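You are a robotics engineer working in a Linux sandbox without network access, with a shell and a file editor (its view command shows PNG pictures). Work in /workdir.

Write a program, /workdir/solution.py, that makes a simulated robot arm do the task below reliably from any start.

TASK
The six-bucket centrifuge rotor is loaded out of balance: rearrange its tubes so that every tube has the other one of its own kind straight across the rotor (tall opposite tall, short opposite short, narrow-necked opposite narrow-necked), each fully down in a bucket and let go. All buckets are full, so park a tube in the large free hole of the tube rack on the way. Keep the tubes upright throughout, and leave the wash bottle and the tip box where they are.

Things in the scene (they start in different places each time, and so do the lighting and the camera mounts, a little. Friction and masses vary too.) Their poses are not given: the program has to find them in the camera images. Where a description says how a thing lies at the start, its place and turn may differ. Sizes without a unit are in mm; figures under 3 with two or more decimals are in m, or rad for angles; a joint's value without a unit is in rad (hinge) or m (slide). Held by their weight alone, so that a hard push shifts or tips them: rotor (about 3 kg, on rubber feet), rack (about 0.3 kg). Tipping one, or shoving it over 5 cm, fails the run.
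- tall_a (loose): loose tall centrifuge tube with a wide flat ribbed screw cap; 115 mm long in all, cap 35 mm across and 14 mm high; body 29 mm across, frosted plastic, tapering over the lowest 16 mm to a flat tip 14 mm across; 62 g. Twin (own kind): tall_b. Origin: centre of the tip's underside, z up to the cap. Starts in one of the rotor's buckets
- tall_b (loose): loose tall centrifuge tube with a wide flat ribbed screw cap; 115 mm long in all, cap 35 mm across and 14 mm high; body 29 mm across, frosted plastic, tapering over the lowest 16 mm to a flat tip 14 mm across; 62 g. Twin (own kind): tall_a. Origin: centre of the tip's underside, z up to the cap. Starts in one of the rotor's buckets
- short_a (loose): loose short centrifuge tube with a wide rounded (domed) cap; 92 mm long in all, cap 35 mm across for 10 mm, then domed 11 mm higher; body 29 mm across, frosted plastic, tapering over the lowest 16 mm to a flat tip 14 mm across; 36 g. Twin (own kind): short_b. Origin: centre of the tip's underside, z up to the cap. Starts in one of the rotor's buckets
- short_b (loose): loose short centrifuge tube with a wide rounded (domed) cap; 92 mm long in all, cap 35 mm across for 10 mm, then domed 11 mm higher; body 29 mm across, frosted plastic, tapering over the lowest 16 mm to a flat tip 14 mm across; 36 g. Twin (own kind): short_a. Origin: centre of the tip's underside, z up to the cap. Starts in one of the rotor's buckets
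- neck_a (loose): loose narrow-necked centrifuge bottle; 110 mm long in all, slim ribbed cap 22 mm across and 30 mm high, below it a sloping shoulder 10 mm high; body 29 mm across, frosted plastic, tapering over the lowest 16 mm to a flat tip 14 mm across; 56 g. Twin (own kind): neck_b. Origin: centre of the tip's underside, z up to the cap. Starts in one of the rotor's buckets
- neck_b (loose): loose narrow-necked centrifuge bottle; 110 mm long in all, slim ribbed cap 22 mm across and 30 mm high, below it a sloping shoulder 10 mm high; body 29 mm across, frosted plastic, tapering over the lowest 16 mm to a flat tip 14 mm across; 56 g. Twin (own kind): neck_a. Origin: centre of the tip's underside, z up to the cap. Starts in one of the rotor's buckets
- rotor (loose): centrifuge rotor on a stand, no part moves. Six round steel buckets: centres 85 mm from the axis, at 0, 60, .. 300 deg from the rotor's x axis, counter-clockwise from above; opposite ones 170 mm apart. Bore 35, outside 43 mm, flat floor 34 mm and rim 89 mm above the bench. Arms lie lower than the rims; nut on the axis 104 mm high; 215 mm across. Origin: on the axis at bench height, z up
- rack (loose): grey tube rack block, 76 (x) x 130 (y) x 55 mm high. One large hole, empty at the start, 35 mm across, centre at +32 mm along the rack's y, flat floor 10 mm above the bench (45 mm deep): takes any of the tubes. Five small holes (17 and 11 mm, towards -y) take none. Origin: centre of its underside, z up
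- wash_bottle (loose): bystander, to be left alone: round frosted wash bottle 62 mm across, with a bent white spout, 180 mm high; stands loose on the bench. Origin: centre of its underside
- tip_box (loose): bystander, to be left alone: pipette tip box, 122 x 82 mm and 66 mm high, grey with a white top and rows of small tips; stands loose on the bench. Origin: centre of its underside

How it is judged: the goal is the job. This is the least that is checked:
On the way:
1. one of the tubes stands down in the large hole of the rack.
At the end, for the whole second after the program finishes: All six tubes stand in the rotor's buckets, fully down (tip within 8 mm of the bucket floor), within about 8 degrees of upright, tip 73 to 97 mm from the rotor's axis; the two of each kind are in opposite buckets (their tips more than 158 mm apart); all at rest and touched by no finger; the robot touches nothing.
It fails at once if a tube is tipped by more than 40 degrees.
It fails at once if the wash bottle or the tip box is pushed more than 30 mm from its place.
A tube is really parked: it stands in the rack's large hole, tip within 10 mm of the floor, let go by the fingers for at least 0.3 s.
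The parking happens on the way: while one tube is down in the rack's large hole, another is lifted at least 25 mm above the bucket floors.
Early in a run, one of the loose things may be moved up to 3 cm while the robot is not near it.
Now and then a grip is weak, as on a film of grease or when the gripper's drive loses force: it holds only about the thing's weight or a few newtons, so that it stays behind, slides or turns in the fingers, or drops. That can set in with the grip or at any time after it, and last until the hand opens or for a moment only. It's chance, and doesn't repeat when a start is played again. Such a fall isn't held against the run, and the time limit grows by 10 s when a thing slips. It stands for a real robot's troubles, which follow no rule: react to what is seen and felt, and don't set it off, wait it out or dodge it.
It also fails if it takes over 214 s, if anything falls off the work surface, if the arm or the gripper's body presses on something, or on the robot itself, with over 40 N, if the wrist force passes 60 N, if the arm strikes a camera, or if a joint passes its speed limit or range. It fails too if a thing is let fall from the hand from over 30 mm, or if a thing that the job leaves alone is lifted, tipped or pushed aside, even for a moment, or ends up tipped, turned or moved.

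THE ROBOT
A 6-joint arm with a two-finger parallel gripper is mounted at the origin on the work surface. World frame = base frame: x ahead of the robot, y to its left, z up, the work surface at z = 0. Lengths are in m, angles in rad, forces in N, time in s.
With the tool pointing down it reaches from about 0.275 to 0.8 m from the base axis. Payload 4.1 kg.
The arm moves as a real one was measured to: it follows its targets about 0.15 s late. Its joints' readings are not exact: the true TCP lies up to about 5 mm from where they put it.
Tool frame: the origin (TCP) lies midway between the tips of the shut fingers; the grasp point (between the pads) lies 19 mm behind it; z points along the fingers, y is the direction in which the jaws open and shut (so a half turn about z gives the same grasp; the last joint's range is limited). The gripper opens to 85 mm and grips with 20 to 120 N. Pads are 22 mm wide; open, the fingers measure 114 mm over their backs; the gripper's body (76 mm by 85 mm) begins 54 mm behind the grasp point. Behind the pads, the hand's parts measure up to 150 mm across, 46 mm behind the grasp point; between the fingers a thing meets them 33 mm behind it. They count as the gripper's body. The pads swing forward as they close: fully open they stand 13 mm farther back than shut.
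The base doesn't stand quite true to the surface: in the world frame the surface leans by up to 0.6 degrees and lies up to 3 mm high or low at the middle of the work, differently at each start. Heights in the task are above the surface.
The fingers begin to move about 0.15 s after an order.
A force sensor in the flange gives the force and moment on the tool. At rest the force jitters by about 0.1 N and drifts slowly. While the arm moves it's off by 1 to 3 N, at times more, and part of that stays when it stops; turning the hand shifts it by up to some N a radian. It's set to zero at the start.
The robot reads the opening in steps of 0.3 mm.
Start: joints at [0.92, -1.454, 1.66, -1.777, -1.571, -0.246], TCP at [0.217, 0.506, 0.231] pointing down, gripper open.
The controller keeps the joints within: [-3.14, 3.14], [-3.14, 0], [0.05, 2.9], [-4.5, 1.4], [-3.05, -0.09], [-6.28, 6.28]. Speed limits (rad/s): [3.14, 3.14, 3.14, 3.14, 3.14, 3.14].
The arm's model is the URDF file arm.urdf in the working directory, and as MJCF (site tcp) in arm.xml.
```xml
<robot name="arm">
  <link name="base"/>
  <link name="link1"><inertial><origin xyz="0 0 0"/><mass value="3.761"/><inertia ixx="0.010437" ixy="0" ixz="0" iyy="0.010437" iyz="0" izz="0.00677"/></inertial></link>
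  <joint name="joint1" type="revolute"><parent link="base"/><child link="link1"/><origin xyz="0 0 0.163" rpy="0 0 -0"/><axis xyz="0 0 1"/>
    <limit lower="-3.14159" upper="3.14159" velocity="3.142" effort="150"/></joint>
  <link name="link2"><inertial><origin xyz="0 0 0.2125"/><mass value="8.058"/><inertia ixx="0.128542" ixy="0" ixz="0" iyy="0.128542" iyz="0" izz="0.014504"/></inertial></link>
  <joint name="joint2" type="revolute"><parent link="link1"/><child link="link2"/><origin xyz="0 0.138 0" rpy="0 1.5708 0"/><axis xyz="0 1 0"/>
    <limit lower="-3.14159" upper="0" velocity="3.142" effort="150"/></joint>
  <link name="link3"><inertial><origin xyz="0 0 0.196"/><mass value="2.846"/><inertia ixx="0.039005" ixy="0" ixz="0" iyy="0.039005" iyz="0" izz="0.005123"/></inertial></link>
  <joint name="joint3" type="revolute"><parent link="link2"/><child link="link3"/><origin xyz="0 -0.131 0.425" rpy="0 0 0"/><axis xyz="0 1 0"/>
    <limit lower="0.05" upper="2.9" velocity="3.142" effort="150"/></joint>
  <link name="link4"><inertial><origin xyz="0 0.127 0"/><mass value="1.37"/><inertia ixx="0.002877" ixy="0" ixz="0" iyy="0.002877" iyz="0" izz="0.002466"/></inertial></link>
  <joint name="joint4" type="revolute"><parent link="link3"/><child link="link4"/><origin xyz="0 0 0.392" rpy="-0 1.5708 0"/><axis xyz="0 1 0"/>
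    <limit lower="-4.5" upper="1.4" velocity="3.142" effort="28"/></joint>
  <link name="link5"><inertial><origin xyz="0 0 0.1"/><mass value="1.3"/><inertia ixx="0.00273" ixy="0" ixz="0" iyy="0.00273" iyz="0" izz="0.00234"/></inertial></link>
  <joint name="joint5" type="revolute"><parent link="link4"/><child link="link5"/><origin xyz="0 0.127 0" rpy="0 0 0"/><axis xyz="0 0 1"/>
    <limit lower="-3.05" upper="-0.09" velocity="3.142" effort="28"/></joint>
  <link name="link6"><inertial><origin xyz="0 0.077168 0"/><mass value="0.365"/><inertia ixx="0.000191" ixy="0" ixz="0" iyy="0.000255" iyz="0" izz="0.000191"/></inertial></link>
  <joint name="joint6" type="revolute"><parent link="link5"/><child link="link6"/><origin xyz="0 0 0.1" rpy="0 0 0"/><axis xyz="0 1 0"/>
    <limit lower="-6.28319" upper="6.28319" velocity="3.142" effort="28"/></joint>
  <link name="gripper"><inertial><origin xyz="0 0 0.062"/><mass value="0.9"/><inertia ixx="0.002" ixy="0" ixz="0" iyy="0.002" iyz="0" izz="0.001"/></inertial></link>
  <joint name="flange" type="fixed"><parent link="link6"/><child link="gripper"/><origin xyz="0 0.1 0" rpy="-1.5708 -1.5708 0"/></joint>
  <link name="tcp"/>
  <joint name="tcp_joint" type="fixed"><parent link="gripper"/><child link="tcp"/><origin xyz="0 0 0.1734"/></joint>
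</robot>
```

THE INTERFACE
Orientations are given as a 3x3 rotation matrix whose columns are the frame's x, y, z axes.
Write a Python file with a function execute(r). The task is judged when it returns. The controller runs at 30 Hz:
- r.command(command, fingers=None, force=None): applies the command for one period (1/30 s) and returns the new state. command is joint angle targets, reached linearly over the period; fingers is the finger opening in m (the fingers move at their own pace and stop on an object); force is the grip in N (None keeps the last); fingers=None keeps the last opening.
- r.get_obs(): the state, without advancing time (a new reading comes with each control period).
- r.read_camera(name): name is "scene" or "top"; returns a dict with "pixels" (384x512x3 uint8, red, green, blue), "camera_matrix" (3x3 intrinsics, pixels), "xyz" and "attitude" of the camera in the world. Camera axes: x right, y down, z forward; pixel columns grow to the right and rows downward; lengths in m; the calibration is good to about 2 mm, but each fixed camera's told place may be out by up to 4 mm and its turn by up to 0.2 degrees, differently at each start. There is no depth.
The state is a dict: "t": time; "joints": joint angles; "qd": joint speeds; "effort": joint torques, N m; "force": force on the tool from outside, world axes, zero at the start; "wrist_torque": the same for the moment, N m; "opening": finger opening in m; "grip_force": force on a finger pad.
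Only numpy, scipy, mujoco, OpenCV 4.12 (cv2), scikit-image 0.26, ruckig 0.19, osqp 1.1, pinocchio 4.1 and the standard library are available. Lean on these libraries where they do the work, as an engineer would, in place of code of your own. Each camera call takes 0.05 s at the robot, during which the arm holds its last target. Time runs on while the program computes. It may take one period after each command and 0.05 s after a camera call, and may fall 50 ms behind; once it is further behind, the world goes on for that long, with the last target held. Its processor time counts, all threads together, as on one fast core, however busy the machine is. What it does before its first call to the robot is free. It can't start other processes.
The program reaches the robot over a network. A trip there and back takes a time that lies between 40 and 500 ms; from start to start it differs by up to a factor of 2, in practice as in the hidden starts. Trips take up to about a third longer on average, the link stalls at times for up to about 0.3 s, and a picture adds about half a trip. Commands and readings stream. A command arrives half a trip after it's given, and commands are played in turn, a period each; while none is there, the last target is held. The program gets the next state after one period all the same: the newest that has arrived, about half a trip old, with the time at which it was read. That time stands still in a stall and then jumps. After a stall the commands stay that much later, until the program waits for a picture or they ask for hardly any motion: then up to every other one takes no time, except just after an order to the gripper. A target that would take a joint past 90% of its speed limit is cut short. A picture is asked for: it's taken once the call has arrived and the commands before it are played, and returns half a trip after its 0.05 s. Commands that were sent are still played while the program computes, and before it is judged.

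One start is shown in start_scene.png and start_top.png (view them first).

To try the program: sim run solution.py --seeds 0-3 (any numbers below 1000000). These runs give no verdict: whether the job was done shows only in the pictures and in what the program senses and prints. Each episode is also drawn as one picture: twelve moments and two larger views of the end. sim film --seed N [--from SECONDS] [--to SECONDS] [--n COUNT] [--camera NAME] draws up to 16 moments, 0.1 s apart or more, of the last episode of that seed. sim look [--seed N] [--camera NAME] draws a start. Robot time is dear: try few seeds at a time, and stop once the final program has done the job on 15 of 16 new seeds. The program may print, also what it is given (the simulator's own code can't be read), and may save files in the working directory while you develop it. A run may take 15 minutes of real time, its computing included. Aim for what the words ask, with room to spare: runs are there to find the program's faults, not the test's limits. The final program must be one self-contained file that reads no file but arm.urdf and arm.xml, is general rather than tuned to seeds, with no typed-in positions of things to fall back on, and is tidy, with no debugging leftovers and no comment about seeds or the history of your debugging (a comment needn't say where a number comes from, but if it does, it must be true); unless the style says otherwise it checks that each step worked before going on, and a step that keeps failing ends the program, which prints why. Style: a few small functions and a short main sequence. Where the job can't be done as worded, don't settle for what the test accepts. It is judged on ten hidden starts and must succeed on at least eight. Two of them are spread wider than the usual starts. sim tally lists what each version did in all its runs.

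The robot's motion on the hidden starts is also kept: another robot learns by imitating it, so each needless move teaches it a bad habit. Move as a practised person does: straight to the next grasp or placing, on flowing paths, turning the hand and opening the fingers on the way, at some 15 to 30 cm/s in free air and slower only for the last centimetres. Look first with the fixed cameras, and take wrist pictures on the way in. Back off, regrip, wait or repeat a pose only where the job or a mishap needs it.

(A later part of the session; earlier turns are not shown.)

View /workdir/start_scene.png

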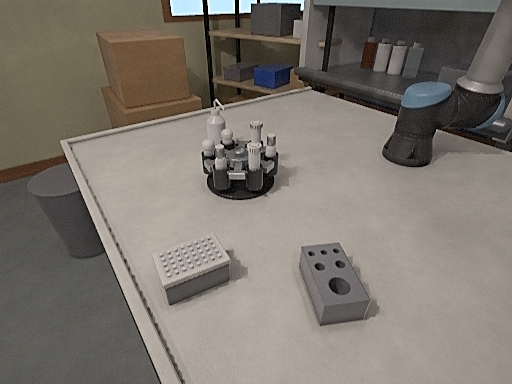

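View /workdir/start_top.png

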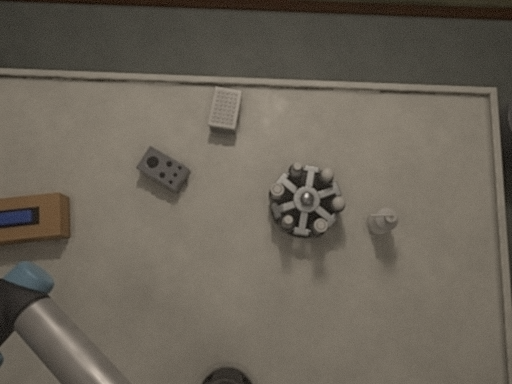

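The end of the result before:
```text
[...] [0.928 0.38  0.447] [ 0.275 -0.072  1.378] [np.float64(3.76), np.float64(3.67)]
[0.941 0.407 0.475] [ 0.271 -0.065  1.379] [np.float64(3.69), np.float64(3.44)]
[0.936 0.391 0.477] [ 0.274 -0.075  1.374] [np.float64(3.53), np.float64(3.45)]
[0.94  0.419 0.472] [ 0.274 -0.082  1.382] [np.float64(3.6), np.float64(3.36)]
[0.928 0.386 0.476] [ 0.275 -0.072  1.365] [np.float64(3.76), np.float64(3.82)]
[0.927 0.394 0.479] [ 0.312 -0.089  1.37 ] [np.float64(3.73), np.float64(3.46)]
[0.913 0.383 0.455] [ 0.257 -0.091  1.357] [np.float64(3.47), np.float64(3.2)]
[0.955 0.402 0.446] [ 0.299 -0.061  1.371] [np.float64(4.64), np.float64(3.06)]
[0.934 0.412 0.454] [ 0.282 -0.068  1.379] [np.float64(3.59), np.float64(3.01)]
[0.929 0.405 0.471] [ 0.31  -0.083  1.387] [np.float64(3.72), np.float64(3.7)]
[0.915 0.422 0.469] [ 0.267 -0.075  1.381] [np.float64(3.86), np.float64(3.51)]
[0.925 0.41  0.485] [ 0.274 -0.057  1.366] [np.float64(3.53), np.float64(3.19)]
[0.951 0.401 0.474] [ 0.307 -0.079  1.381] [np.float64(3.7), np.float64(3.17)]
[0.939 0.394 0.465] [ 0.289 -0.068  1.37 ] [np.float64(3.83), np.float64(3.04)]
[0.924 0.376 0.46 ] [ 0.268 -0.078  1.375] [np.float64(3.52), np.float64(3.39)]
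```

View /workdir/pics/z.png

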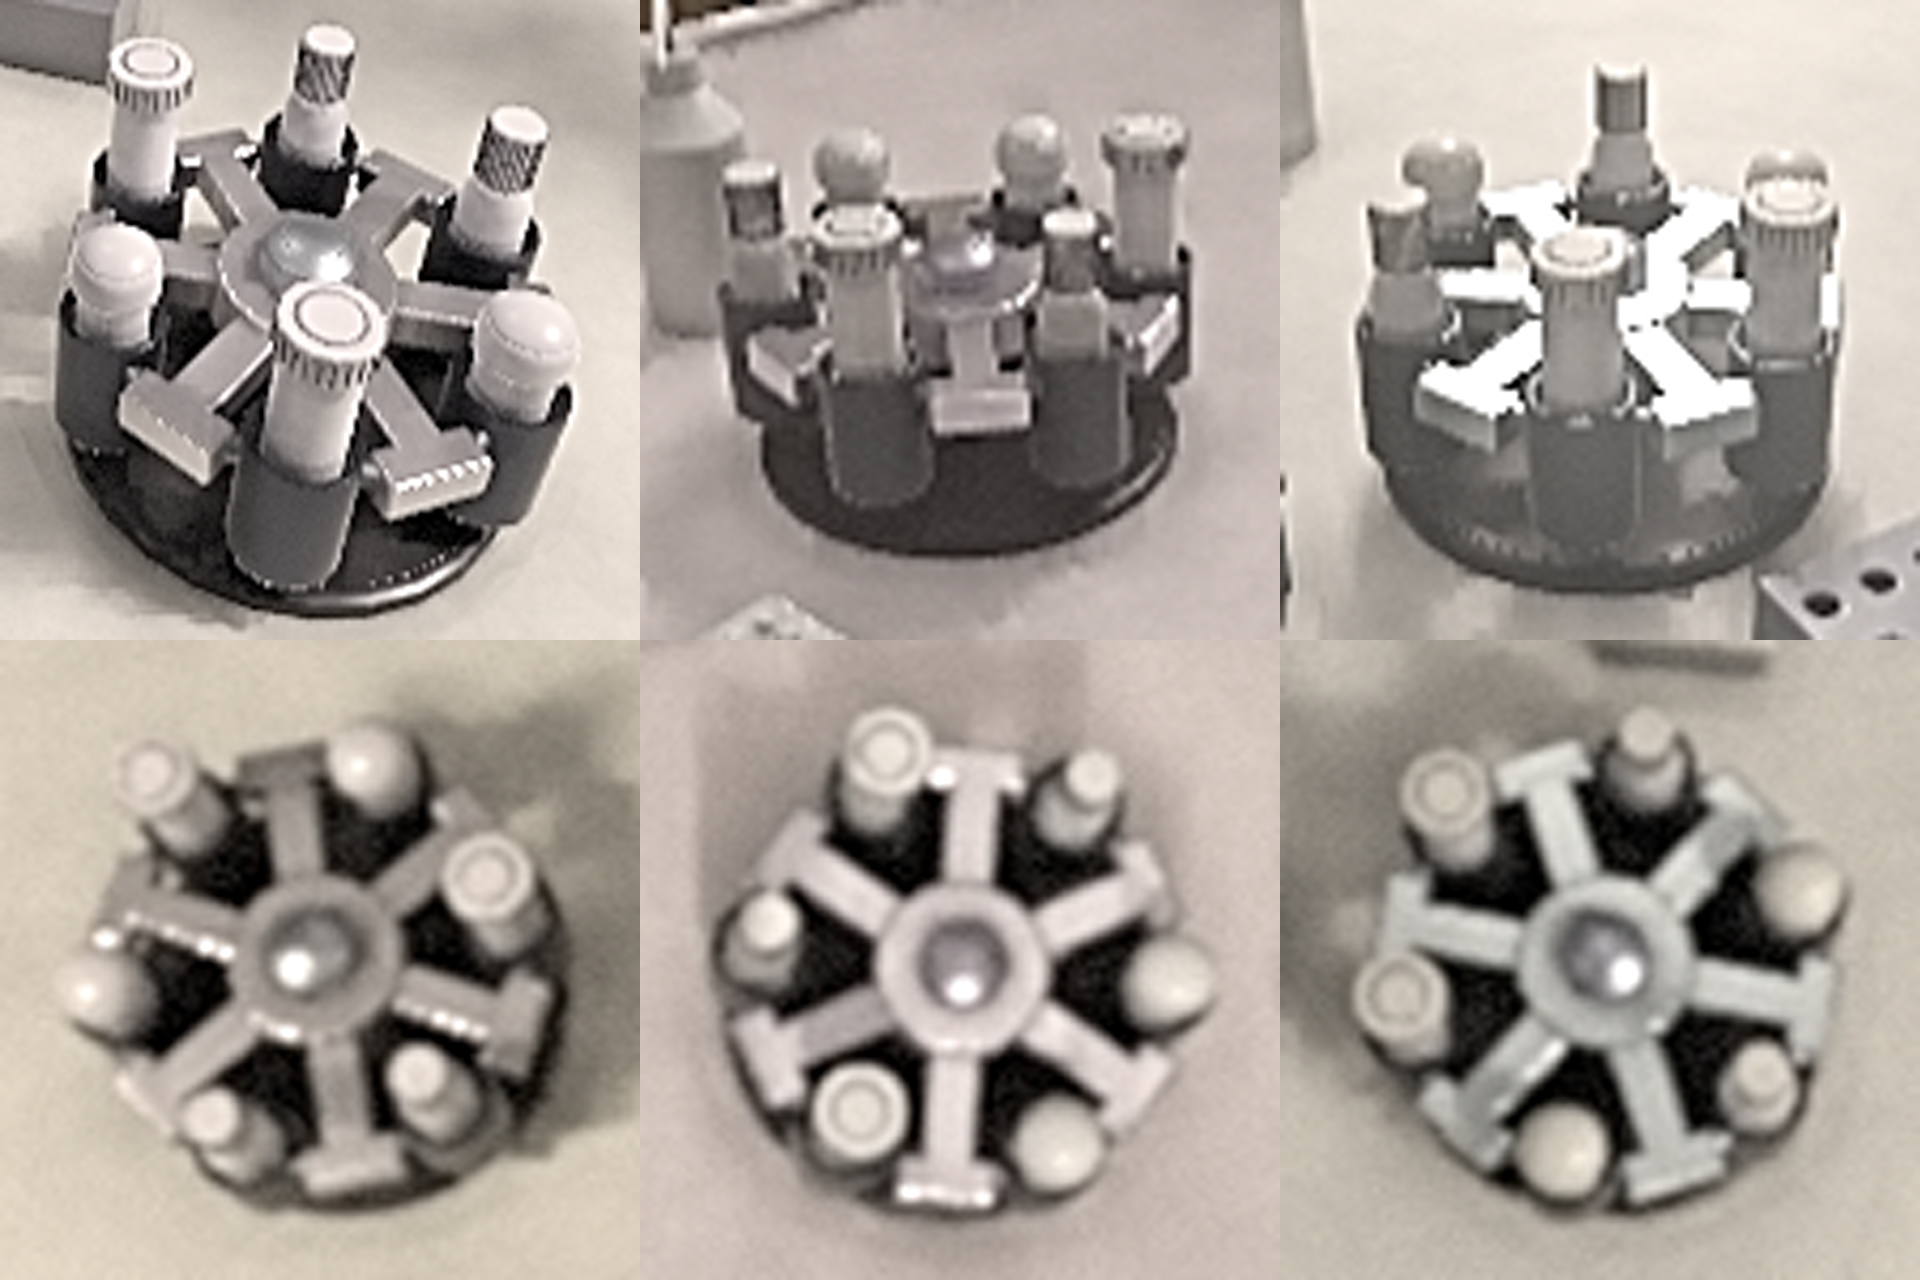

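```bash
cd /workdir; cat > dev/coarse.py <<'E'
import pickle,cv2,numpy as np,time
D=[pickle.load(open(f'/workdir/data/s{s}.pkl','rb')) for s in range(16)]
def project(c,P):
    p=(np.asarray(P)-c['xyz'])@c['attitude']@c['camera_matrix'].T
    return p[...,:2]/p[...,2:]
def grey(c): return c['pixels'].mean(2).astype('f4')
def sample(c,X,Y,z):
    uv=project(c,np.dstack([X,Y,X*0+z])).astype('f4')
    return cv2.remap(grey(c),uv,None,cv2.INTER_LINEAR,borderMode=cv2.BORDER_REPLICATE)
def rotor_t(x,y):
    r=np.hypot(x,y);a=np.arctan2(y,x)%(np.pi/3)-np.pi/6
    u,v=r*np.cos(a),abs(r*np.sin(a))
    return ~((r<.105)&(r>.035)&(v>.009)&(np.hypot(u-.0736,v-.0425)>.015))*1.
def rack_t(x,y):
    return np.where(np.hypot(x,y-.032)<.0175,0.15,np.where((abs(x)<.038)&(abs(y)<.065),.5,1))
def find(c,f,z,half,angs,st=.003):
    X,Y=np.meshgrid(np.arange(.1,.95,st),np.arange(-.65,.65,st))
    im=sample(c,X,Y,z); n=int(half/st); x,y=np.meshgrid(*[np.arange(-n,n+1)*st]*2)
    best=[];M=0
    for a in angs:
        t=f(x*np.cos(a)+y*np.sin(a),-x*np.sin(a)+y*np.cos(a)).astype('f4')
        m=cv2.matchTemplate(im,cv2.GaussianBlur(t,(0,0),.8),cv2.TM_CCOEFF_NORMED);M=np.maximum(M,m)
        _,s,_,(j,i)=cv2.minMaxLoc(m); best.append((s,X[i+n,j+n],Y[i+n,j+n],a,i,j))
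    b=max(best); cv2.circle(M,(b[5],b[4]),25,0,-1)
    return np.array(b[:4]+(M.max(),))
if __name__=='__main__':
    out=[];A=[];B=[];C=[]
    for d in D:
        c=d['top'][0];t=time.time()
        a=find(c,rotor_t,.08,.115,np.radians(np.arange(0,60,4)));b=find(c,rack_t,.055,.085,np.radians(np.arange(-180,180,6)))
        print(a.round(3),b.round(3),time.time()-t);out.append((a[1:4],b[1:4]))
        x,y=np.meshgrid(*[np.arange(-.125,.125,.0004)]*2)
        for L,p,z,cc in((A,a,.08,c),(B,b,.055,c),(C,b,.055,d['scene'][0])):
            L.append(sample(cc,p[1]+x*np.cos(p[3])-y*np.sin(p[3]),p[2]+x*np.sin(p[3])+y*np.cos(p[3]),z))
    cv2.imwrite('pics/z.png',np.hstack([np.mean(A,0)*1.5,np.mean(B,0)*1.5,C[10]*1.4]))
    pickle.dump(out,open('data/coarse.pkl','wb'))
E
python dev/coarse.py; python -c "import mujoco;print(mujoco.mj_multiRay.__doc__)"
```

View /workdir/pics/z.png

```text
[ 0.559  0.52  -0.071  0.07   0.358] [ 0.817  0.478  0.466 -1.361  0.795] 0.28023386001586914
[0.605 0.556 0.211 0.698 0.349] [ 0.81   0.58  -0.428  0.628  0.78 ] 0.26534056663513184
[ 0.638  0.523 -0.158  0.559  0.382] [ 0.816  0.523 -0.461 -0.314  0.79 ] 0.25495147705078125
[0.512 0.637 0.049 0.489 0.419] [ 0.787  0.445 -0.458 -0.628  0.692] 0.27161574363708496
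[ 0.653  0.517 -0.215  0.489  0.269] [ 0.869  0.667  0.115 -0.419  0.716] 0.2511627674102783
[0.569 0.544 0.145 0.768 0.35 ] [ 0.806  0.517 -0.464  0.105  0.797] 0.23479771614074707
[ 0.609  0.619 -0.089  0.279  0.274] [ 0.87   0.514  0.097 -0.209  0.76 ] 0.24177956581115723
[0.499 0.619 0.073 0.349 0.383] [ 0.832  0.484 -0.401 -1.152  0.712] 0.25475621223449707
[ 0.663  0.559 -0.065  0.768  0.28 ] [ 0.833  0.55  -0.383 -0.942  0.769] 0.2539958953857422
[0.525 0.61  0.199 0.698 0.355] [ 0.829  0.508 -0.557  0.209  0.792] 0.24844646453857422
[ 0.617  0.583 -0.149  0.908  0.36 ] [ 0.735  0.61  -0.47   0.628  0.698] 0.3127176761627197
[ 0.658  0.589 -0.188  0.209  0.34 ] [ 0.869  0.463  0.292 -0.524  0.815] 0.3123478889465332
[0.484 0.616 0.16  0.07  0.3  ] [ 0.857  0.529 -0.35   0.209  0.719] 0.31638574600219727
[0.445 0.577 0.241 0.559 0.358] [ 0.816  0.547 -0.491 -0.105  0.805] 0.3053739070892334
[0.561 0.523 0.193 0.14  0.339] [ 0.842  0.526 -0.428  1.047  0.671] 0.29227566719055176
[ 0.487  0.544 -0.242  0.279  0.311] [ 0.737  0.544  0.247 -0.314  0.661] 0.30790066719055176
mj_multiRay(m: mujoco._structs.MjModel, d: mujoco._structs.MjData, pnt: typing.Annotated[numpy.typing.NDArray[numpy.float64], "[3, 1]"], vec: typing.Annotated[numpy.typing.NDArray[numpy.float64], "[m, 1]"], geomgroup: typing.Annotated[numpy.typing.NDArray[numpy.uint8], "[6, 1]"] | None, flg_static: bool, bodyexclude: typing.SupportsInt | typing.SupportsIndex, geomid: typing.Annotated[numpy.typing.NDArray[numpy.int32], "[m, 1]", "flags.writeable"], dist: typing.Annotated[numpy.typing.NDArray[numpy.float64], "[m, 1]", "flags.writeable"], normal: typing.Annotated[numpy.typing.NDArray[numpy.float64], "[m, 1]", "flags.writeable"] | None, nray: typing.SupportsInt | typing.SupportsIndex, cutoff: typing.SupportsFloat | typing.SupportsIndex) -> None

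Intersect multiple rays emanating from a single point, compute normals if given. Similar semantics to mj_ray, but vec, normal and dist are arrays. Geoms further than cutoff are ignored.

[ WARN:0@6.279] global loadsave.cpp:1063 imwrite_ Unsupported depth image for selected encoder is fallbacked to CV_8U.
```

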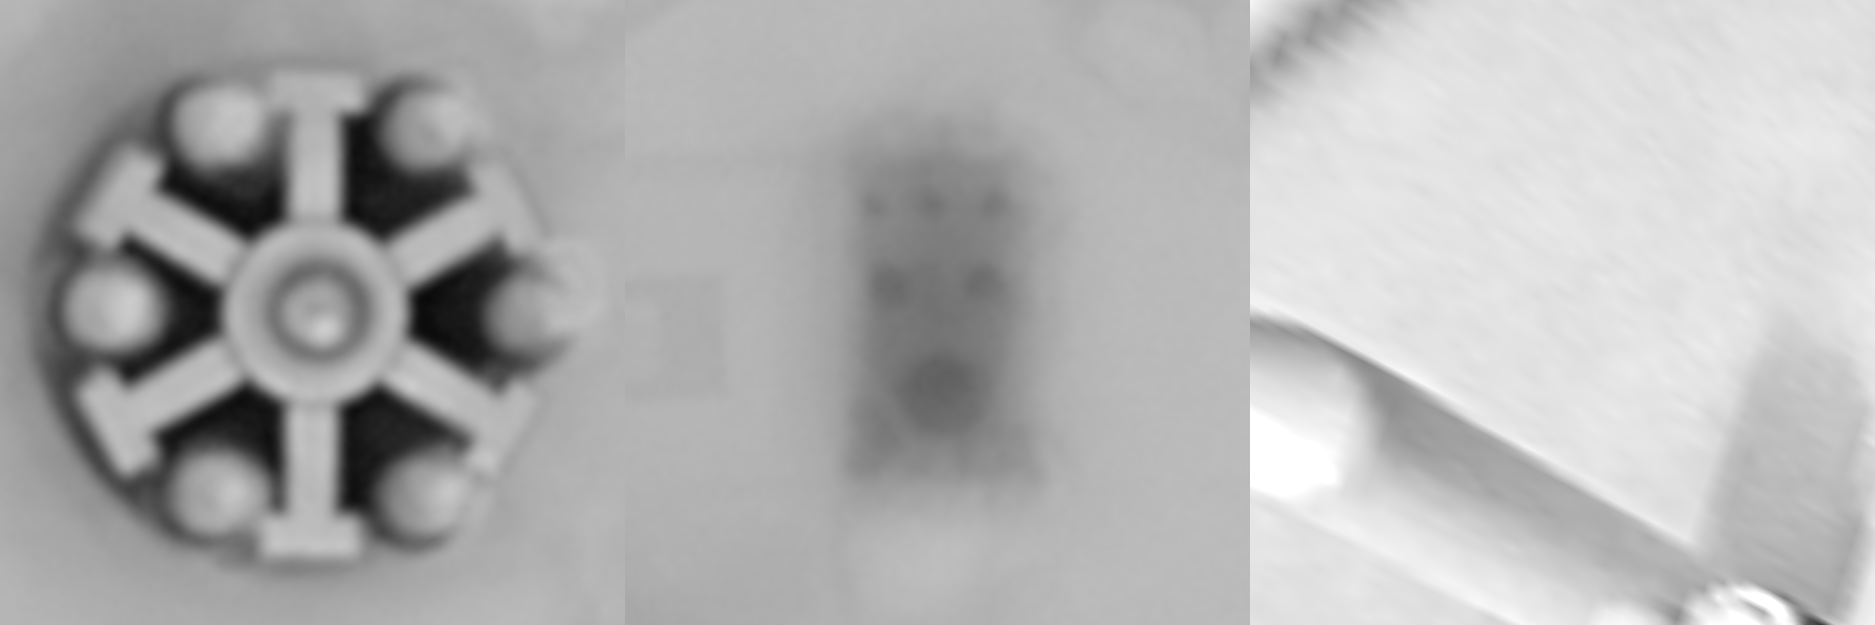

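```bash
cd /workdir; cat > dev/vis.py <<'E'
import pickle,cv2,numpy as np,time,mujoco
from scipy.spatial.transform import Rotation as Rot
from scipy.optimize import linear_sum_assignment
cv2.setNumThreads(1)
P0=dict(base_r=.100,base_z=.016,base_z0=.004,hub_r=.037,hub_z=.083,hub_z0=.060,arm_w=.010,arm_z=.080,arm_z0=.066,t_w=.020,t0=.082,t1=.097,nut_r=.021,nut_c=.090,b_z0=.030,
 h1x=.019,h1y=-.010,h2x=.024,h2y=-.043,post=.02)
MATS=['bench','base','arm','nut','bucket','tube','cap','ribs','rack','hole','bottle']
KINDS=('tall','short','neck')
def geom(t,m,size,pos,yaw=0):
    return f'<geom type="{t}" user="{MATS.index(m)}" size="{" ".join(map(str,size))}" pos="{" ".join(map(str,pos))}" euler="0 0 {yaw}"/>'
def cyl(m,r,z0,z1,x=0,y=0): return geom('cylinder',m,(r,(z1-z0)/2),(x,y,(z0+z1)/2))
def build(p):
    g=dict()
    s=cyl('base',p['base_r'],p['base_z0'],p['base_z'])+cyl('base',p['post'],.01,.07)+cyl('arm',p['hub_r'],p['hub_z0'],p['hub_z'])+geom('ellipsoid','nut',(p['nut_r'],p['nut_r'],.104-p['nut_c']),(0,0,p['nut_c']))
    for k in range(6):
        a=np.radians(60*k);b=a+np.pi/6
        s+=cyl('bucket',.0215,p['b_z0'],.089,.085*np.cos(a),.085*np.sin(a))
        h,z=(p['arm_z']-p['arm_z0'])/2,(p['arm_z']+p['arm_z0'])/2
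        for r0,r1,w in((.02,.09,p['arm_w']),(p['t0'],p['t1'],p['t_w'])):
            r=(r0+r1)/2;s+=geom('box','arm',((r1-r0)/2,w,h),(r*np.cos(b),r*np.sin(b),z),60*k+30)
    g['rotor']=s
    s=geom('box','rack',(.038,.065,.0275),(0,0,.0275))
    for r,x,y in[(.0175,0,.032),(.0085,p['h1x'],p['h1y']),(.0085,-p['h1x'],p['h1y'])]+[(.0055,k*p['h2x'],p['h2y']) for k in(-1,0,1)]:
        s+=cyl('hole',r,.05,.0551,x,y)
    g['rack']=s
    for k in range(6):
        g[f'tall{k}']=cyl('tube',.0145,.012,.101)+cyl('cap',.0175,.101,.115)
        g[f'short{k}']=cyl('tube',.0145,.012,.071)+cyl('tube',.0175,.071,.081)+geom('ellipsoid','tube',(.0175,.0175,.011),(0,0,.081))
        g[f'neck{k}']=cyl('tube',.0145,.012,.070)+geom('ellipsoid','tube',(.0145,.0145,.012),(0,0,.07))+cyl('ribs',.011,.08,.11)
    return mujoco.MjModel.from_xml_string('<mujoco><worldbody>'+''.join(f'<body name="{n}" mocap="true" pos="0 0 -9">{s}</body>' for n,s in g.items())+'</worldbody></mujoco>')
def project(c,P):
    p=(np.asarray(P)-c['xyz'])@c['attitude']@c['camera_matrix'].T
    return p[...,:2]/p[...,2:]
def blur(a,s): return cv2.GaussianBlur(a.astype('f4'),(0,0),s)
class Twin:
    def __init__(s,p=P0):
        s.m=build(p);s.d=mujoco.MjData(s.m)
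    def put(s,n,pos,yaw=0):
        i=s.m.body(n).mocapid[0];s.d.mocap_pos[i]=pos;s.d.mocap_quat[i]=[np.cos(yaw/2),0,0,np.sin(yaw/2)]
    def pose(s,name,p,kinds=()):
        s.put(name,(p[0],p[1],0),p[2])
        if name=='rotor':
            for k in range(6):
                a=p[2]+k*np.pi/3
                for n in KINDS: s.put(f'{n}{k}',(p[0]+.085*np.cos(a),p[1]+.085*np.sin(a),.034 if len(kinds) and kinds[k]==n else -9))
    def cast(s,eye,rays):
        mujoco.mj_kinematics(s.m,s.d);sh=rays.shape[:2];v=rays.reshape(-1,3);v=v/np.linalg.norm(v,axis=1,keepdims=True);n=len(v)
        g=np.zeros(n,'i4');dist=np.zeros(n);nr=np.zeros(3*n)
        mujoco.mj_multiRay(s.m,s.d,np.array(eye,float),v.ravel(),None,True,-1,g,dist,nr,n,5.)
        return np.where(g<0,0,s.m.geom_user[g,0]).astype(int).reshape(sh),np.where(g<0,0,s.m.geom_bodyid[g]).reshape(sh),nr.reshape(*sh,3),(eye+v*dist[:,None]).reshape(*sh,3)
    def compare(s,c,box,ss=1):
        u0,v0,u1,v1=box
        u,v=np.meshgrid((np.arange(u0*ss,u1*ss)+.5)/ss-.5,(np.arange(v0*ss,v1*ss)+.5)/ss-.5)
        mat,body,n,P=s.cast(c['xyz'],np.dstack([u,v,u*0+1])@(c['attitude']@np.linalg.inv(c['camera_matrix'])).T)
        im=c['grey'][v0:v1,u0:u1];big=cv2.resize(im,None,fx=ss,fy=ss);pred=np.zeros_like(big)
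        for k in np.unique(mat):
            m=mat==k
            if k==0: pred[m]=(blur(big*m,4*ss)/(blur(m,4*ss)+1e-6))[m]
            else:
                A=n[m]-n[m].mean(0);pred[m]=big[m].mean()+A@np.linalg.solve(A.T@A+np.eye(3),A.T@big[m])
        pred=blur(cv2.resize(pred,im.shape[::-1],interpolation=cv2.INTER_AREA),1.)
        return blur(im,.8)-pred,pred,body[::ss,::ss],P[::ss,::ss]
def window(c,centre,r):
    uv=project(c,centre);h=r*c['camera_matrix'][0,0]/((centre-c['xyz'])@c['attitude'][:,2])
    return np.clip(np.r_[uv-h,uv+h],0,[512,384]*2).astype(int)
CEN=dict(rotor=(.075,.14),rack=(.04,.09))
def fit(tw,c,name,p,kinds=(),it=8,ss=1):
    p=np.array(p,float);box=window(c,np.r_[p[:2],CEN[name][0]],CEN[name][1])
    for i in range(it):
        tw.pose(name,p,kinds);res,pred,body,P=tw.compare(c,box,ss)
        m=(body==2) if name=='rack' else (body>0)&(body!=2)
        w=blur(m,1.5);near=w>.03
        Q=(blur(P*m[...,None],1.5)/(w[...,None]+1e-9))[near]
        G=np.dstack(np.gradient(pred)[::-1])[near];uv=project(c,Q)
        J=np.stack([-((project(c,Q+1e-4*np.array(dv))-uv)*G).sum(1)/1e-4 for dv in((1,0,0),(0,1,0),np.cross((0,0,1),Q-np.r_[p[:2],0]))],1)
        r=res[near];W=1/(1+(r/(2*np.median(abs(r))*1.48))**2)
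        st=np.linalg.solve(J.T@(J*W[:,None]),J.T@(W*r));p+=1.3*st
        if np.abs(st*[1,1,.08]).max()<1e-4:break
    return p,i,res,pred
def classify(tw,cams,ps,kinds):
    cost=np.zeros((2,6,3))
    for ci,(c,p) in enumerate(zip(cams,ps)):
        for k in range(6):
            a=p[2]+k*np.pi/3;box=window(c,np.array([p[0]+.085*np.cos(a),p[1]+.085*np.sin(a),.125]),.034)
            for j,n in enumerate(KINDS):
                kk=list(kinds);kk[k]=n;tw.pose('rotor',p,kk);cost[ci,k,j]=np.log((tw.compare(c,box,2)[0]**2).mean())
    C=cost.sum(0);return [KINDS[j//2] for j in linear_sum_assignment(np.repeat(C,2,1))[1]],cost
ST=.003
def band(a): return blur(a,.8)-blur(a,4)
def templates(tw,name,z,half,angs):
    tone=np.log([150,25,140,120,30,150,150,150,80,25,150]);n=int(half/ST);x,y=np.meshgrid(*[np.arange(-n,n+1)*ST]*2);out=[]
    for a in angs:
        tw.d.mocap_pos[:,2]=-9;tw.pose(name,(0,0,a),['short']*6)
        out.append((a,band(tone[tw.cast((0,0,3),np.dstack([x,y,x*0+z-3]))[0]])))
    return z,out
def find(c,T):
    z,T=T;X,Y=np.meshgrid(np.arange(.15,.95,ST),np.arange(-.65,.65,ST))
    im=band(np.log(5+cv2.remap(c['grey'],project(c,np.dstack([X,Y,X*0+z])).astype('f4'),None,cv2.INTER_LINEAR,borderMode=cv2.BORDER_REPLICATE)))
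    N=len(T[0][1]);n=N//2;E=np.sqrt(cv2.blur(im*im,(N,N))+.03**2)[n:-n,n:-n]*N;best=[];M=0
    for a,t in T:
        m=cv2.matchTemplate(im,t/np.linalg.norm(t),cv2.TM_CCORR)/E;M=np.maximum(M,m)
        _,s,_,(j,i)=cv2.minMaxLoc(m); best.append((s,X[i+n,j+n],Y[i+n,j+n],a,i,j))
    b=max(best); cv2.circle(M,(b[5],b[4]),25,0,-1)
    return np.array(b[1:4]),b[0],M.max()
def load(s):
    d=pickle.load(open(f'/workdir/data/s{s}.pkl','rb'));cs=[d['top'][0],d['scene'][0]]
    for c in cs:c['grey']=c['pixels'].mean(2).astype('f4')
    return cs
if __name__=='__main__':
    np.set_printoptions(precision=2,suppress=True,linewidth=200)
    tw=Twin();Tr=templates(tw,'rotor',.08,.115,np.radians(np.arange(0,60,5)));Tk=templates(tw,'rack',.055,.085,np.radians(np.arange(0,360,8)))
    out=[];ims=[]
    for s in range(16):
        cs=load(s);t=time.process_time()
        a,s1,s2=find(cs[0],Tr);b,s3,s4=find(cs[0],Tk);t1=time.process_time();tw.pose('rack',b)
        kinds=['short']*6
        p0=fit(tw,cs[0],'rotor',a,kinds)[0];p1=fit(tw,cs[1],'rotor',p0,kinds)[0]
        t2=time.process_time()
        k1,cost=classify(tw,cs,[p0,p1],kinds);t3=time.process_time()
        R=[fit(tw,c,'rotor',p,k1) for c,p in zip(cs,(p0,p1))]
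        kinds,cost=classify(tw,cs,[r[0] for r in R],k1)
        K=[fit(tw,c,'rack',b) for c in cs]
        j=[KINDS.index(k) for k in kinds];mg=cost-cost[:,range(6),j][...,None];mg[:,range(6),j]=9
        print(s,np.array([s1,s2,s3,s4]),''.join(k[0] for k in kinds),k1==kinds,mg.min(2).min(1),mg.sum(0).min().round(2),'d',(R[1][0]-R[0][0])*[1e3,1e3,57],(K[1][0]-K[0][0])*[1e3,1e3,57],[r[1] for r in R+K],np.diff([t,t1,t2,t3]))
        out.append(dict(kinds=kinds,rotor=[r[0] for r in R],rack=[r[0] for r in K]))
        if s in(3,4,8,9): ims.append(np.hstack([cv2.resize(x,(250,250)) for r in R+K for x in(r[3],128+3*r[2])]))
    cv2.imwrite('pics/z.png',np.vstack(ims).clip(0,255).astype('u1'));pickle.dump(out,open('data/fit.pkl','wb'))
E
OMP_NUM_THREADS=1 python dev/vis.py
```

View /workdir/pics/z.png

```text
0 [0.73 0.26 0.74 0.31] snttsn True [0.54 0.31] 1.34 d [-12.15  -7.85   0.42] [-3.71 -3.79  4.47] [1, 2, 4, 7] [0.13 0.13 0.1 ]
1 [0.65 0.24 0.7  0.33] ntssnt True [0.14 0.58] 0.96 d [ 5.83 -8.1  -0.07] [ 9.01 -4.73 -1.06] [1, 1, 2, 3] [0.11 0.12 0.12]
2 [0.72 0.28 0.74 0.32] tnnsst True [0.25 0.11] 0.48 d [-1.82  9.89  0.6 ] [-2.04  6.16  0.09] [1, 0, 2, 5] [0.11 0.08 0.1 ]
3 [0.68 0.25 0.69 0.34] tnnsst True [0.27 0.15] 0.55 d [-0.45  4.27  0.  ] [ 4.58  8.38 -0.19] [1, 1, 3, 7] [0.1  0.1  0.16]
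4 [0.74 0.24 0.77 0.31] tntssn True [0.24 0.36] 0.68 d [ -8.72 -12.46   0.47] [-4.38 -4.06 -0.74] [1, 5, 2, 2] [0.18 0.12 0.13]
5 [0.66 0.26 0.66 0.35] tsnnts True [0.21 0.42] 1.17 d [-1.78 -3.68  0.37] [ 5.22 -1.62  0.09] [0, 1, 2, 3] [0.14 0.11 0.17]
6 [0.74 0.26 0.76 0.31] sttnns True [0.39 0.19] 0.69 d [ 0.82 -2.42  0.16] [ 0.31 -2.13 -0.04] [7, 1, 2, 4] [0.12 0.07 0.12]
7 [0.65 0.23 0.74 0.4 ] tsnnts True [0.13 0.03] 0.4 d [-9.   -0.35  0.1 ] [-5.75  1.75  0.62] [1, 1, 1, 4] [0.11 0.14 0.15]
8 [0.75 0.28 0.64 0.3 ] ttsnsn True [0.12 0.61] 0.92 d [1.86 3.46 0.03] [ 4.34  5.33 -0.3 ] [0, 2, 2, 2] [0.11 0.07 0.11]
9 [0.65 0.26 0.69 0.36] tsnnts True [0.24 0.21] 0.8 d [-6.74  0.74  0.13] [-4.76  3.88  0.09] [0, 1, 2, 5] [0.11 0.1  0.16]
10 [0.77 0.26 0.62 0.31] tnnsst True [0.32 0.09] 0.55 d [-0.96  1.58  0.16] [-0.95  1.09 -0.18] [1, 1, 4, 2] [0.11 0.07 0.1 ]
11 [0.74 0.28 0.7  0.3 ] tnnsst True [0.25 0.22] 0.68 d [ 6.04  3.31 -0.06] [10.46  2.25 -0.74] [0, 2, 2, 4] [0.15 0.1  0.13]
12 [0.69 0.25 0.71 0.38] tssntn True [0.4 0.2] 0.77 d [-0.5  -1.86  0.01] [0.76 0.19 0.31] [1, 1, 7, 2] [0.14 0.08 0.15]
13 [0.68 0.23 0.73 0.3 ] tssntn True [0.28 0.05] 0.39 d [-10.3   -6.02  -0.24] [-9.31 -2.1  -0.62] [1, 1, 1, 6] [0.11 0.17 0.12]
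14 [0.7  0.23 0.68 0.33] nntsts True [ 0.45 -0.03] 0.42 d [ 2.91 -1.39 -0.24] [ 3.02  0.77 -0.2 ] [1, 1, 7, 4] [0.14 0.11 0.16]
15 [0.71 0.24 0.61 0.31] tsnsnt True [0.08 0.18] 0.46 d [ 4.58  8.03 -0.27] [ 2.55 -1.79  0.4 ] [0, 2, 7, 4] [0.13 0.08 0.11]
```

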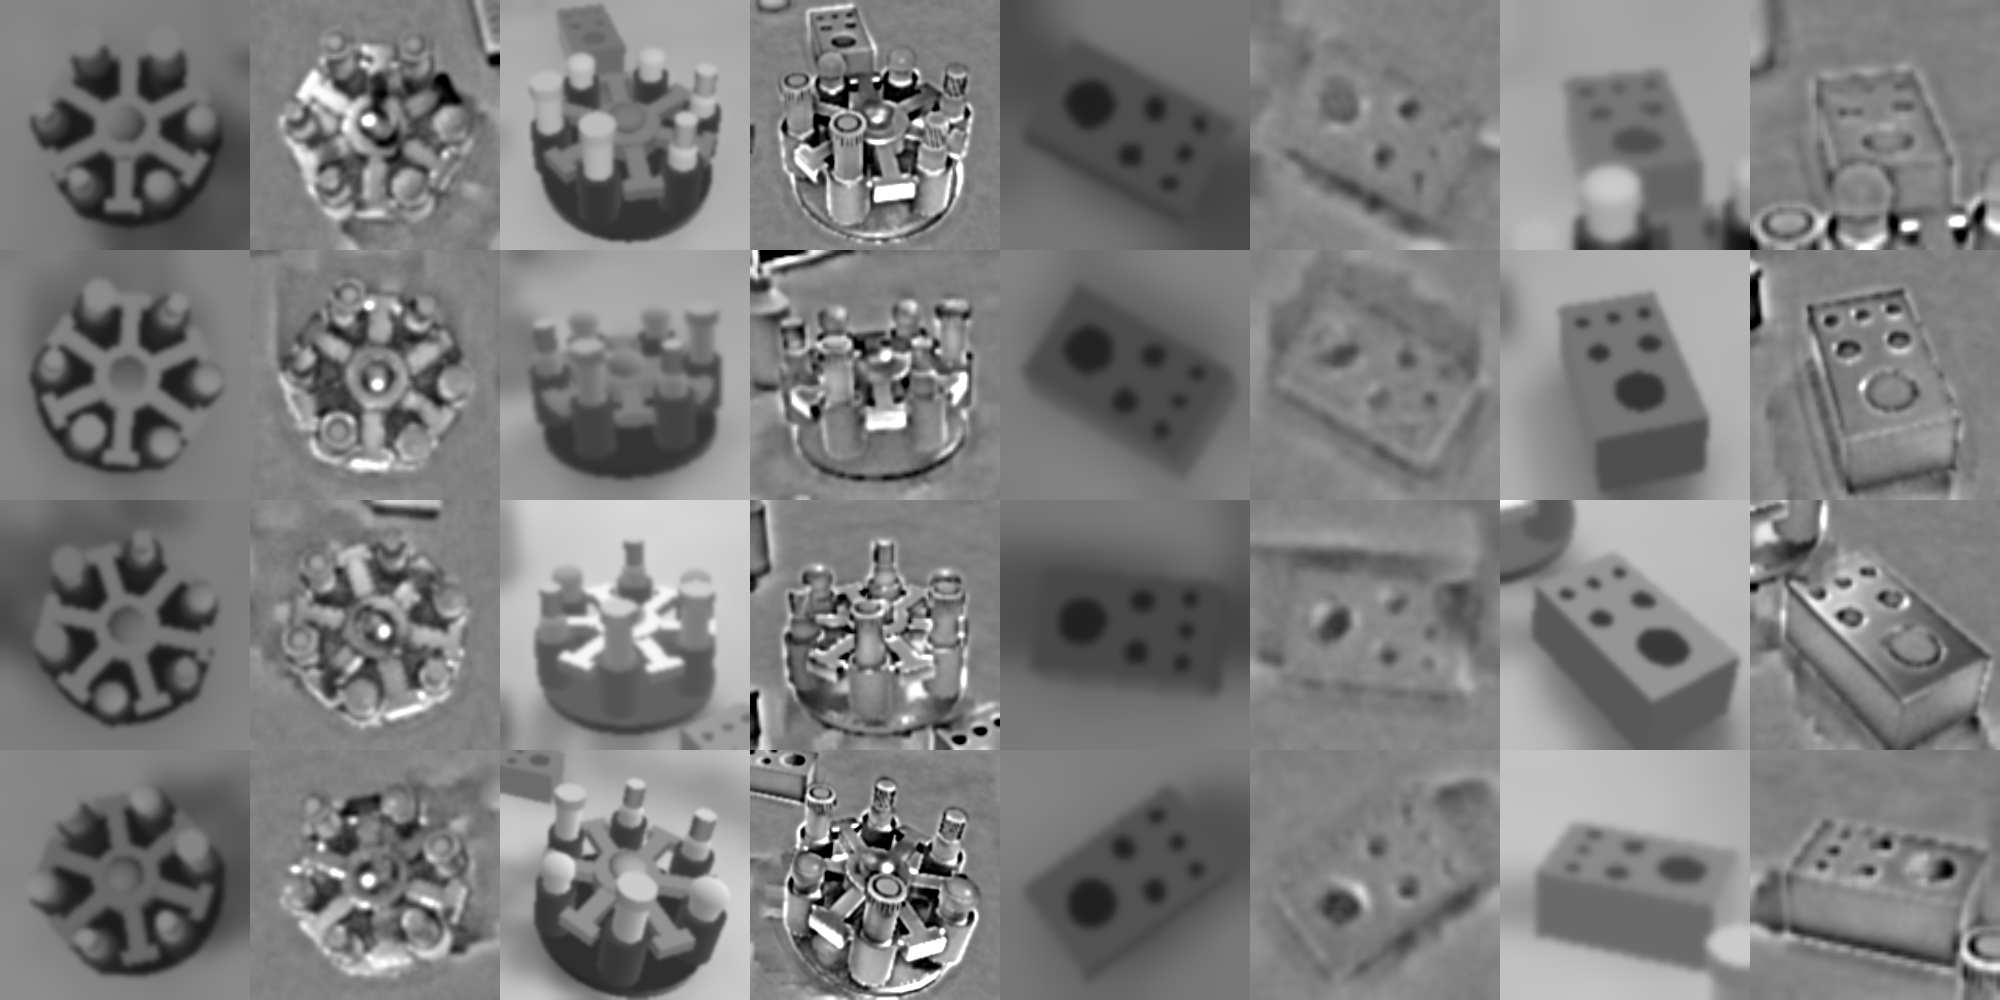

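```bash
cd /workdir; cat > dev/geo.py <<'E'
import sys;sys.path.insert(0,'dev')
from vis import *
F=pickle.load(open('data/fit.pkl','rb'));S=[1,3,4,5,6,9,10,12,13,14];C={s:load(s) for s in S}
def cost(p,name,refit=False):
    tw=Twin(p);e=0
    for s in S:
        for i,c in enumerate(C[s]):
            f=F[s];tw.pose('rack',f['rack'][i]);tw.pose('rotor',f['rotor'][i],f['kinds'])
            if refit:f[name][i]=fit(tw,c,name,f[name][i],f['kinds'],ss=2)[0]
            r=tw.compare(c,window(c,np.r_[f[name][i][:2],CEN[name][0]],CEN[name][1]),2-i if name=='rotor' else 2)[0];e+=np.log(np.abs(r).mean())
    return e
p=dict(P0)
for st in(.003,.0015,.0007):
  for name in('rotor','rack'):
    e=cost(p,name,True)
    for k in p:
        if (k[:2] in('h1','h2'))!=(name=='rack'):continue
        for sg in(1,-1):
            ok=False
            while True:
                q=dict(p);q[k]+=sg*st
                try:e2=cost(q,name)
                except Exception:break
                if e2<e-.003:p,e,ok=q,e2,True
                else:break
            if ok:break
    print(e,{k:round(v,4) for k,v in p.items()},flush=True)
E
OMP_NUM_THREADS=1 python dev/geo.py
cat dev/vis.py | sed '/^def load/,$d' > dev/exp1.py; cat >> dev/exp1.py <<'E'
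AM=mujoco.MjModel.from_xml_path('arm.xml');AD=mujoco.MjData(AM)
def fk(q):
    AD.qpos[:]=q;mujoco.mj_kinematics(AM,AD);mujoco.mj_comPos(AM,AD);return AD.site_xpos[0].copy(),AD.site_xmat[0].reshape(3,3).copy()
def down(a): return np.array([[-np.sin(a),np.cos(a),0],[np.cos(a),np.sin(a),0],[0,0,-1]])
def ik(p,R,q):
    J=np.zeros((6,6))
    for _ in range(4):
        x,M=fk(q);mujoco.mj_jacSite(AM,AD,J[:3],J[3:],0);q=q+np.linalg.solve(J,np.r_[p-x,Rot.from_matrix(R@M.T).as_rotvec()])
    return q
def execute(r):
    tw=Twin();Tr=templates(tw,'rotor',.08,.115,np.radians(np.arange(0,60,5)));Tk=templates(tw,'rack',.055,.085,np.radians(np.arange(0,360,8)))
    L=[];pics=[];S=dict(q=r.get_obs()['joints']);p,R=fk(S['q']);S['p']=np.r_[p,np.arctan2(R[1,1],R[0,1])];print(S['p'])
    def look(tag,names=('top','scene')):
        cs=[r.read_camera(n) for n in names]
        for c in cs:c['grey']=c['pixels'].mean(2).astype('f4')
        pics.append((tag,cs,r.get_obs(),S['p']));return cs
    def step(p,f=None,F=None):
        S['p']=p;S['q']=ik(p[:3],down(p[3]),S['q']);o=r.command(S['q'],f,F);L.append(np.r_[o['t'],p,fk(o['joints'])[0],o['force'],o['wrist_torque'],o['opening'],o['grip_force']])
    def go(g,v=.2,f=None,w=6):
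        a=S['p'];g=np.array(g);n=int(30*max(.5,np.linalg.norm((g-a)*[1,1,1,.2])/v))
        for s in np.linspace(0,1,n+1)[1:]:step(a+(g-a)*s*s*(3-2*s),f)
        for _ in range(w):step(g)
    cs=look('start');a=find(cs[0],Tr)[0];b=find(cs[0],Tk)[0];k=['short']*6
    ps=[fit(tw,c,'rotor',a,k)[0] for c in cs];k=classify(tw,cs,ps,k)[0];a=np.mean(ps,0);b=fit(tw,cs[0],'rack',b)[0]
    y=-np.pi/4;y+=np.pi*round((S['p'][3]-y)/np.pi);sid=int(cs[0]['xyz'][0]*1e7)
    if sid==2802086:
        go([.66,.25,.25,y+.25]);look('cal',['scene'])
        go([.66,.25,.25,y+.25],f=.06,w=15);look('cal',['scene'])
        go([.66,.25,.25,y+.25+1.57]);look('cal',['scene'])
    i=k.index('tall');t=a[:2]+.085*np.array([np.cos(a[2]+i*np.pi/3),np.sin(a[2]+i*np.pi/3)])
    go([*t,.185,y],f=.06);look('hover')
    go([*t,.121,y],.1)
    for _ in range(45):step(S['p'],0,20)
    look('grip',['scene'])
    go([*t,.135,y],.05,w=15)
    for d in([.006,0],[-.006,0],[0,0],[0,.006],[0,-.006],[0,0]):go(np.r_[np.r_[t,.135]+down(y)@np.r_[d,0],y],.015,w=8)
    go([*t,.26,y],.12);h=b[:2]+.032*np.array([-np.sin(b[2]),np.cos(b[2])])
    go([*h,.26,y]);go([*h,.17,y]);look('rack')
    pickle.dump((pics,np.array(L),k,i),open(f'/workdir/data/e{sid}.pkl','wb'))
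E
sim run dev/exp1.py --seeds 0-1; ls data pics
```

```text
39.993874 {'base_r': 0.1, 'base_z': 0.022, 'base_z0': 0.004, 'hub_r': 0.037, 'hub_z': 0.083, 'hub_z0': 0.075, 'arm_w': 0.01, 'arm_z': 0.08, 'arm_z0': 0.063, 't_w': 0.02, 't0': 0.082, 't1': 0.1, 'nut_r': 0.021, 'nut_c': 0.084, 'b_z0': 0.033, 'h1x': 0.019, 'h1y': -0.01, 'h2x': 0.024, 'h2y': -0.043, 'post': 0.02}
26.810314 {'base_r': 0.1, 'base_z': 0.022, 'base_z0': 0.004, 'hub_r': 0.037, 'hub_z': 0.083, 'hub_z0': 0.075, 'arm_w': 0.01, 'arm_z': 0.08, 'arm_z0': 0.063, 't_w': 0.02, 't0': 0.082, 't1': 0.1, 'nut_r': 0.021, 'nut_c': 0.084, 'b_z0': 0.033, 'h1x': 0.019, 'h1y': -0.01, 'h2x': 0.024, 'h2y': -0.043, 'post': 0.02}
39.63232 {'base_r': 0.0985, 'base_z': 0.016, 'base_z0': 0.001, 'hub_r': 0.037, 'hub_z': 0.083, 'hub_z0': 0.075, 'arm_w': 0.01, 'arm_z': 0.08, 'arm_z0': 0.066, 't_w': 0.0215, 't0': 0.082, 't1': 0.1, 'nut_r': 0.0225, 'nut_c': 0.0825, 'b_z0': 0.033, 'h1x': 0.019, 'h1y': -0.01, 'h2x': 0.024, 'h2y': -0.043, 'post': 0.02}
26.533869 {'base_r': 0.0985, 'base_z': 0.016, 'base_z0': 0.001, 'hub_r': 0.037, 'hub_z': 0.083, 'hub_z0': 0.075, 'arm_w': 0.01, 'arm_z': 0.08, 'arm_z0': 0.066, 't_w': 0.0215, 't0': 0.082, 't1': 0.1, 'nut_r': 0.0225, 'nut_c': 0.0825, 'b_z0': 0.033, 'h1x': 0.019, 'h1y': -0.0115, 'h2x': 0.024, 'h2y': -0.043, 'post': 0.02}
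39.474724 {'base_r': 0.0978, 'base_z': 0.016, 'base_z0': 0.0003, 'hub_r': 0.037, 'hub_z': 0.0844, 'hub_z0': 0.075, 'arm_w': 0.01, 'arm_z': 0.08, 'arm_z0': 0.0667, 't_w': 0.0208, 't0': 0.0813, 't1': 0.0993, 'nut_r': 0.0225, 'nut_c': 0.0825, 'b_z0': 0.0323, 'h1x': 0.019, 'h1y': -0.0115, 'h2x': 0.024, 'h2y': -0.043, 'post': 0.02}
26.41831 {'base_r': 0.0978, 'base_z': 0.016, 'base_z0': 0.0003, 'hub_r': 0.037, 'hub_z': 0.0844, 'hub_z0': 0.075, 'arm_w': 0.01, 'arm_z': 0.08, 'arm_z0': 0.0667, 't_w': 0.0208, 't0': 0.0813, 't1': 0.0993, 'nut_r': 0.0225, 'nut_c': 0.0825, 'b_z0': 0.0323, 'h1x': 0.019, 'h1y': -0.0115, 'h2x': 0.024, 'h2y': -0.0437, 'post': 0.02}
seed 0: ran (26.59 s, 0.23 s of it while the program computed)
  peaks (forces smoothed over 0.04 s; joint_speed as a share of its limit): {'wrist_N': 10.18, 'joint_speed': 0.47}
  printed:
    [ 0.21659073  0.50553425  0.23129953 -0.40478865]
seed 1: ran (21.15 s, 0.23 s of it while the program computed)
  peaks (forces smoothed over 0.04 s; joint_speed as a share of its limit): {'wrist_N': 11.85, 'joint_speed': 0.18}
  printed:
    [ 0.2165933   0.50553763  0.23130534 -0.40480065]
seed 0 drawn, picture: /workdir/pics/film_18_0.png
seed 1 drawn, picture: /workdir/pics/film_18_1.png
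2 run
data:
coarse.pkl
e2754553.pkl
e2802086.pkl
fit.pkl
s0.pkl
s1.pkl
s10.pkl
s11.pkl
s12.pkl
s13.pkl
s14.pkl
s15.pkl
s2.pkl
s3.pkl
s4.pkl
s5.pkl
s6.pkl
s7.pkl
s8.pkl
s9.pkl

pics:
all_scene.png
all_top.png
film_18_0.png
film_18_1.png
look_1.png
z.png
```

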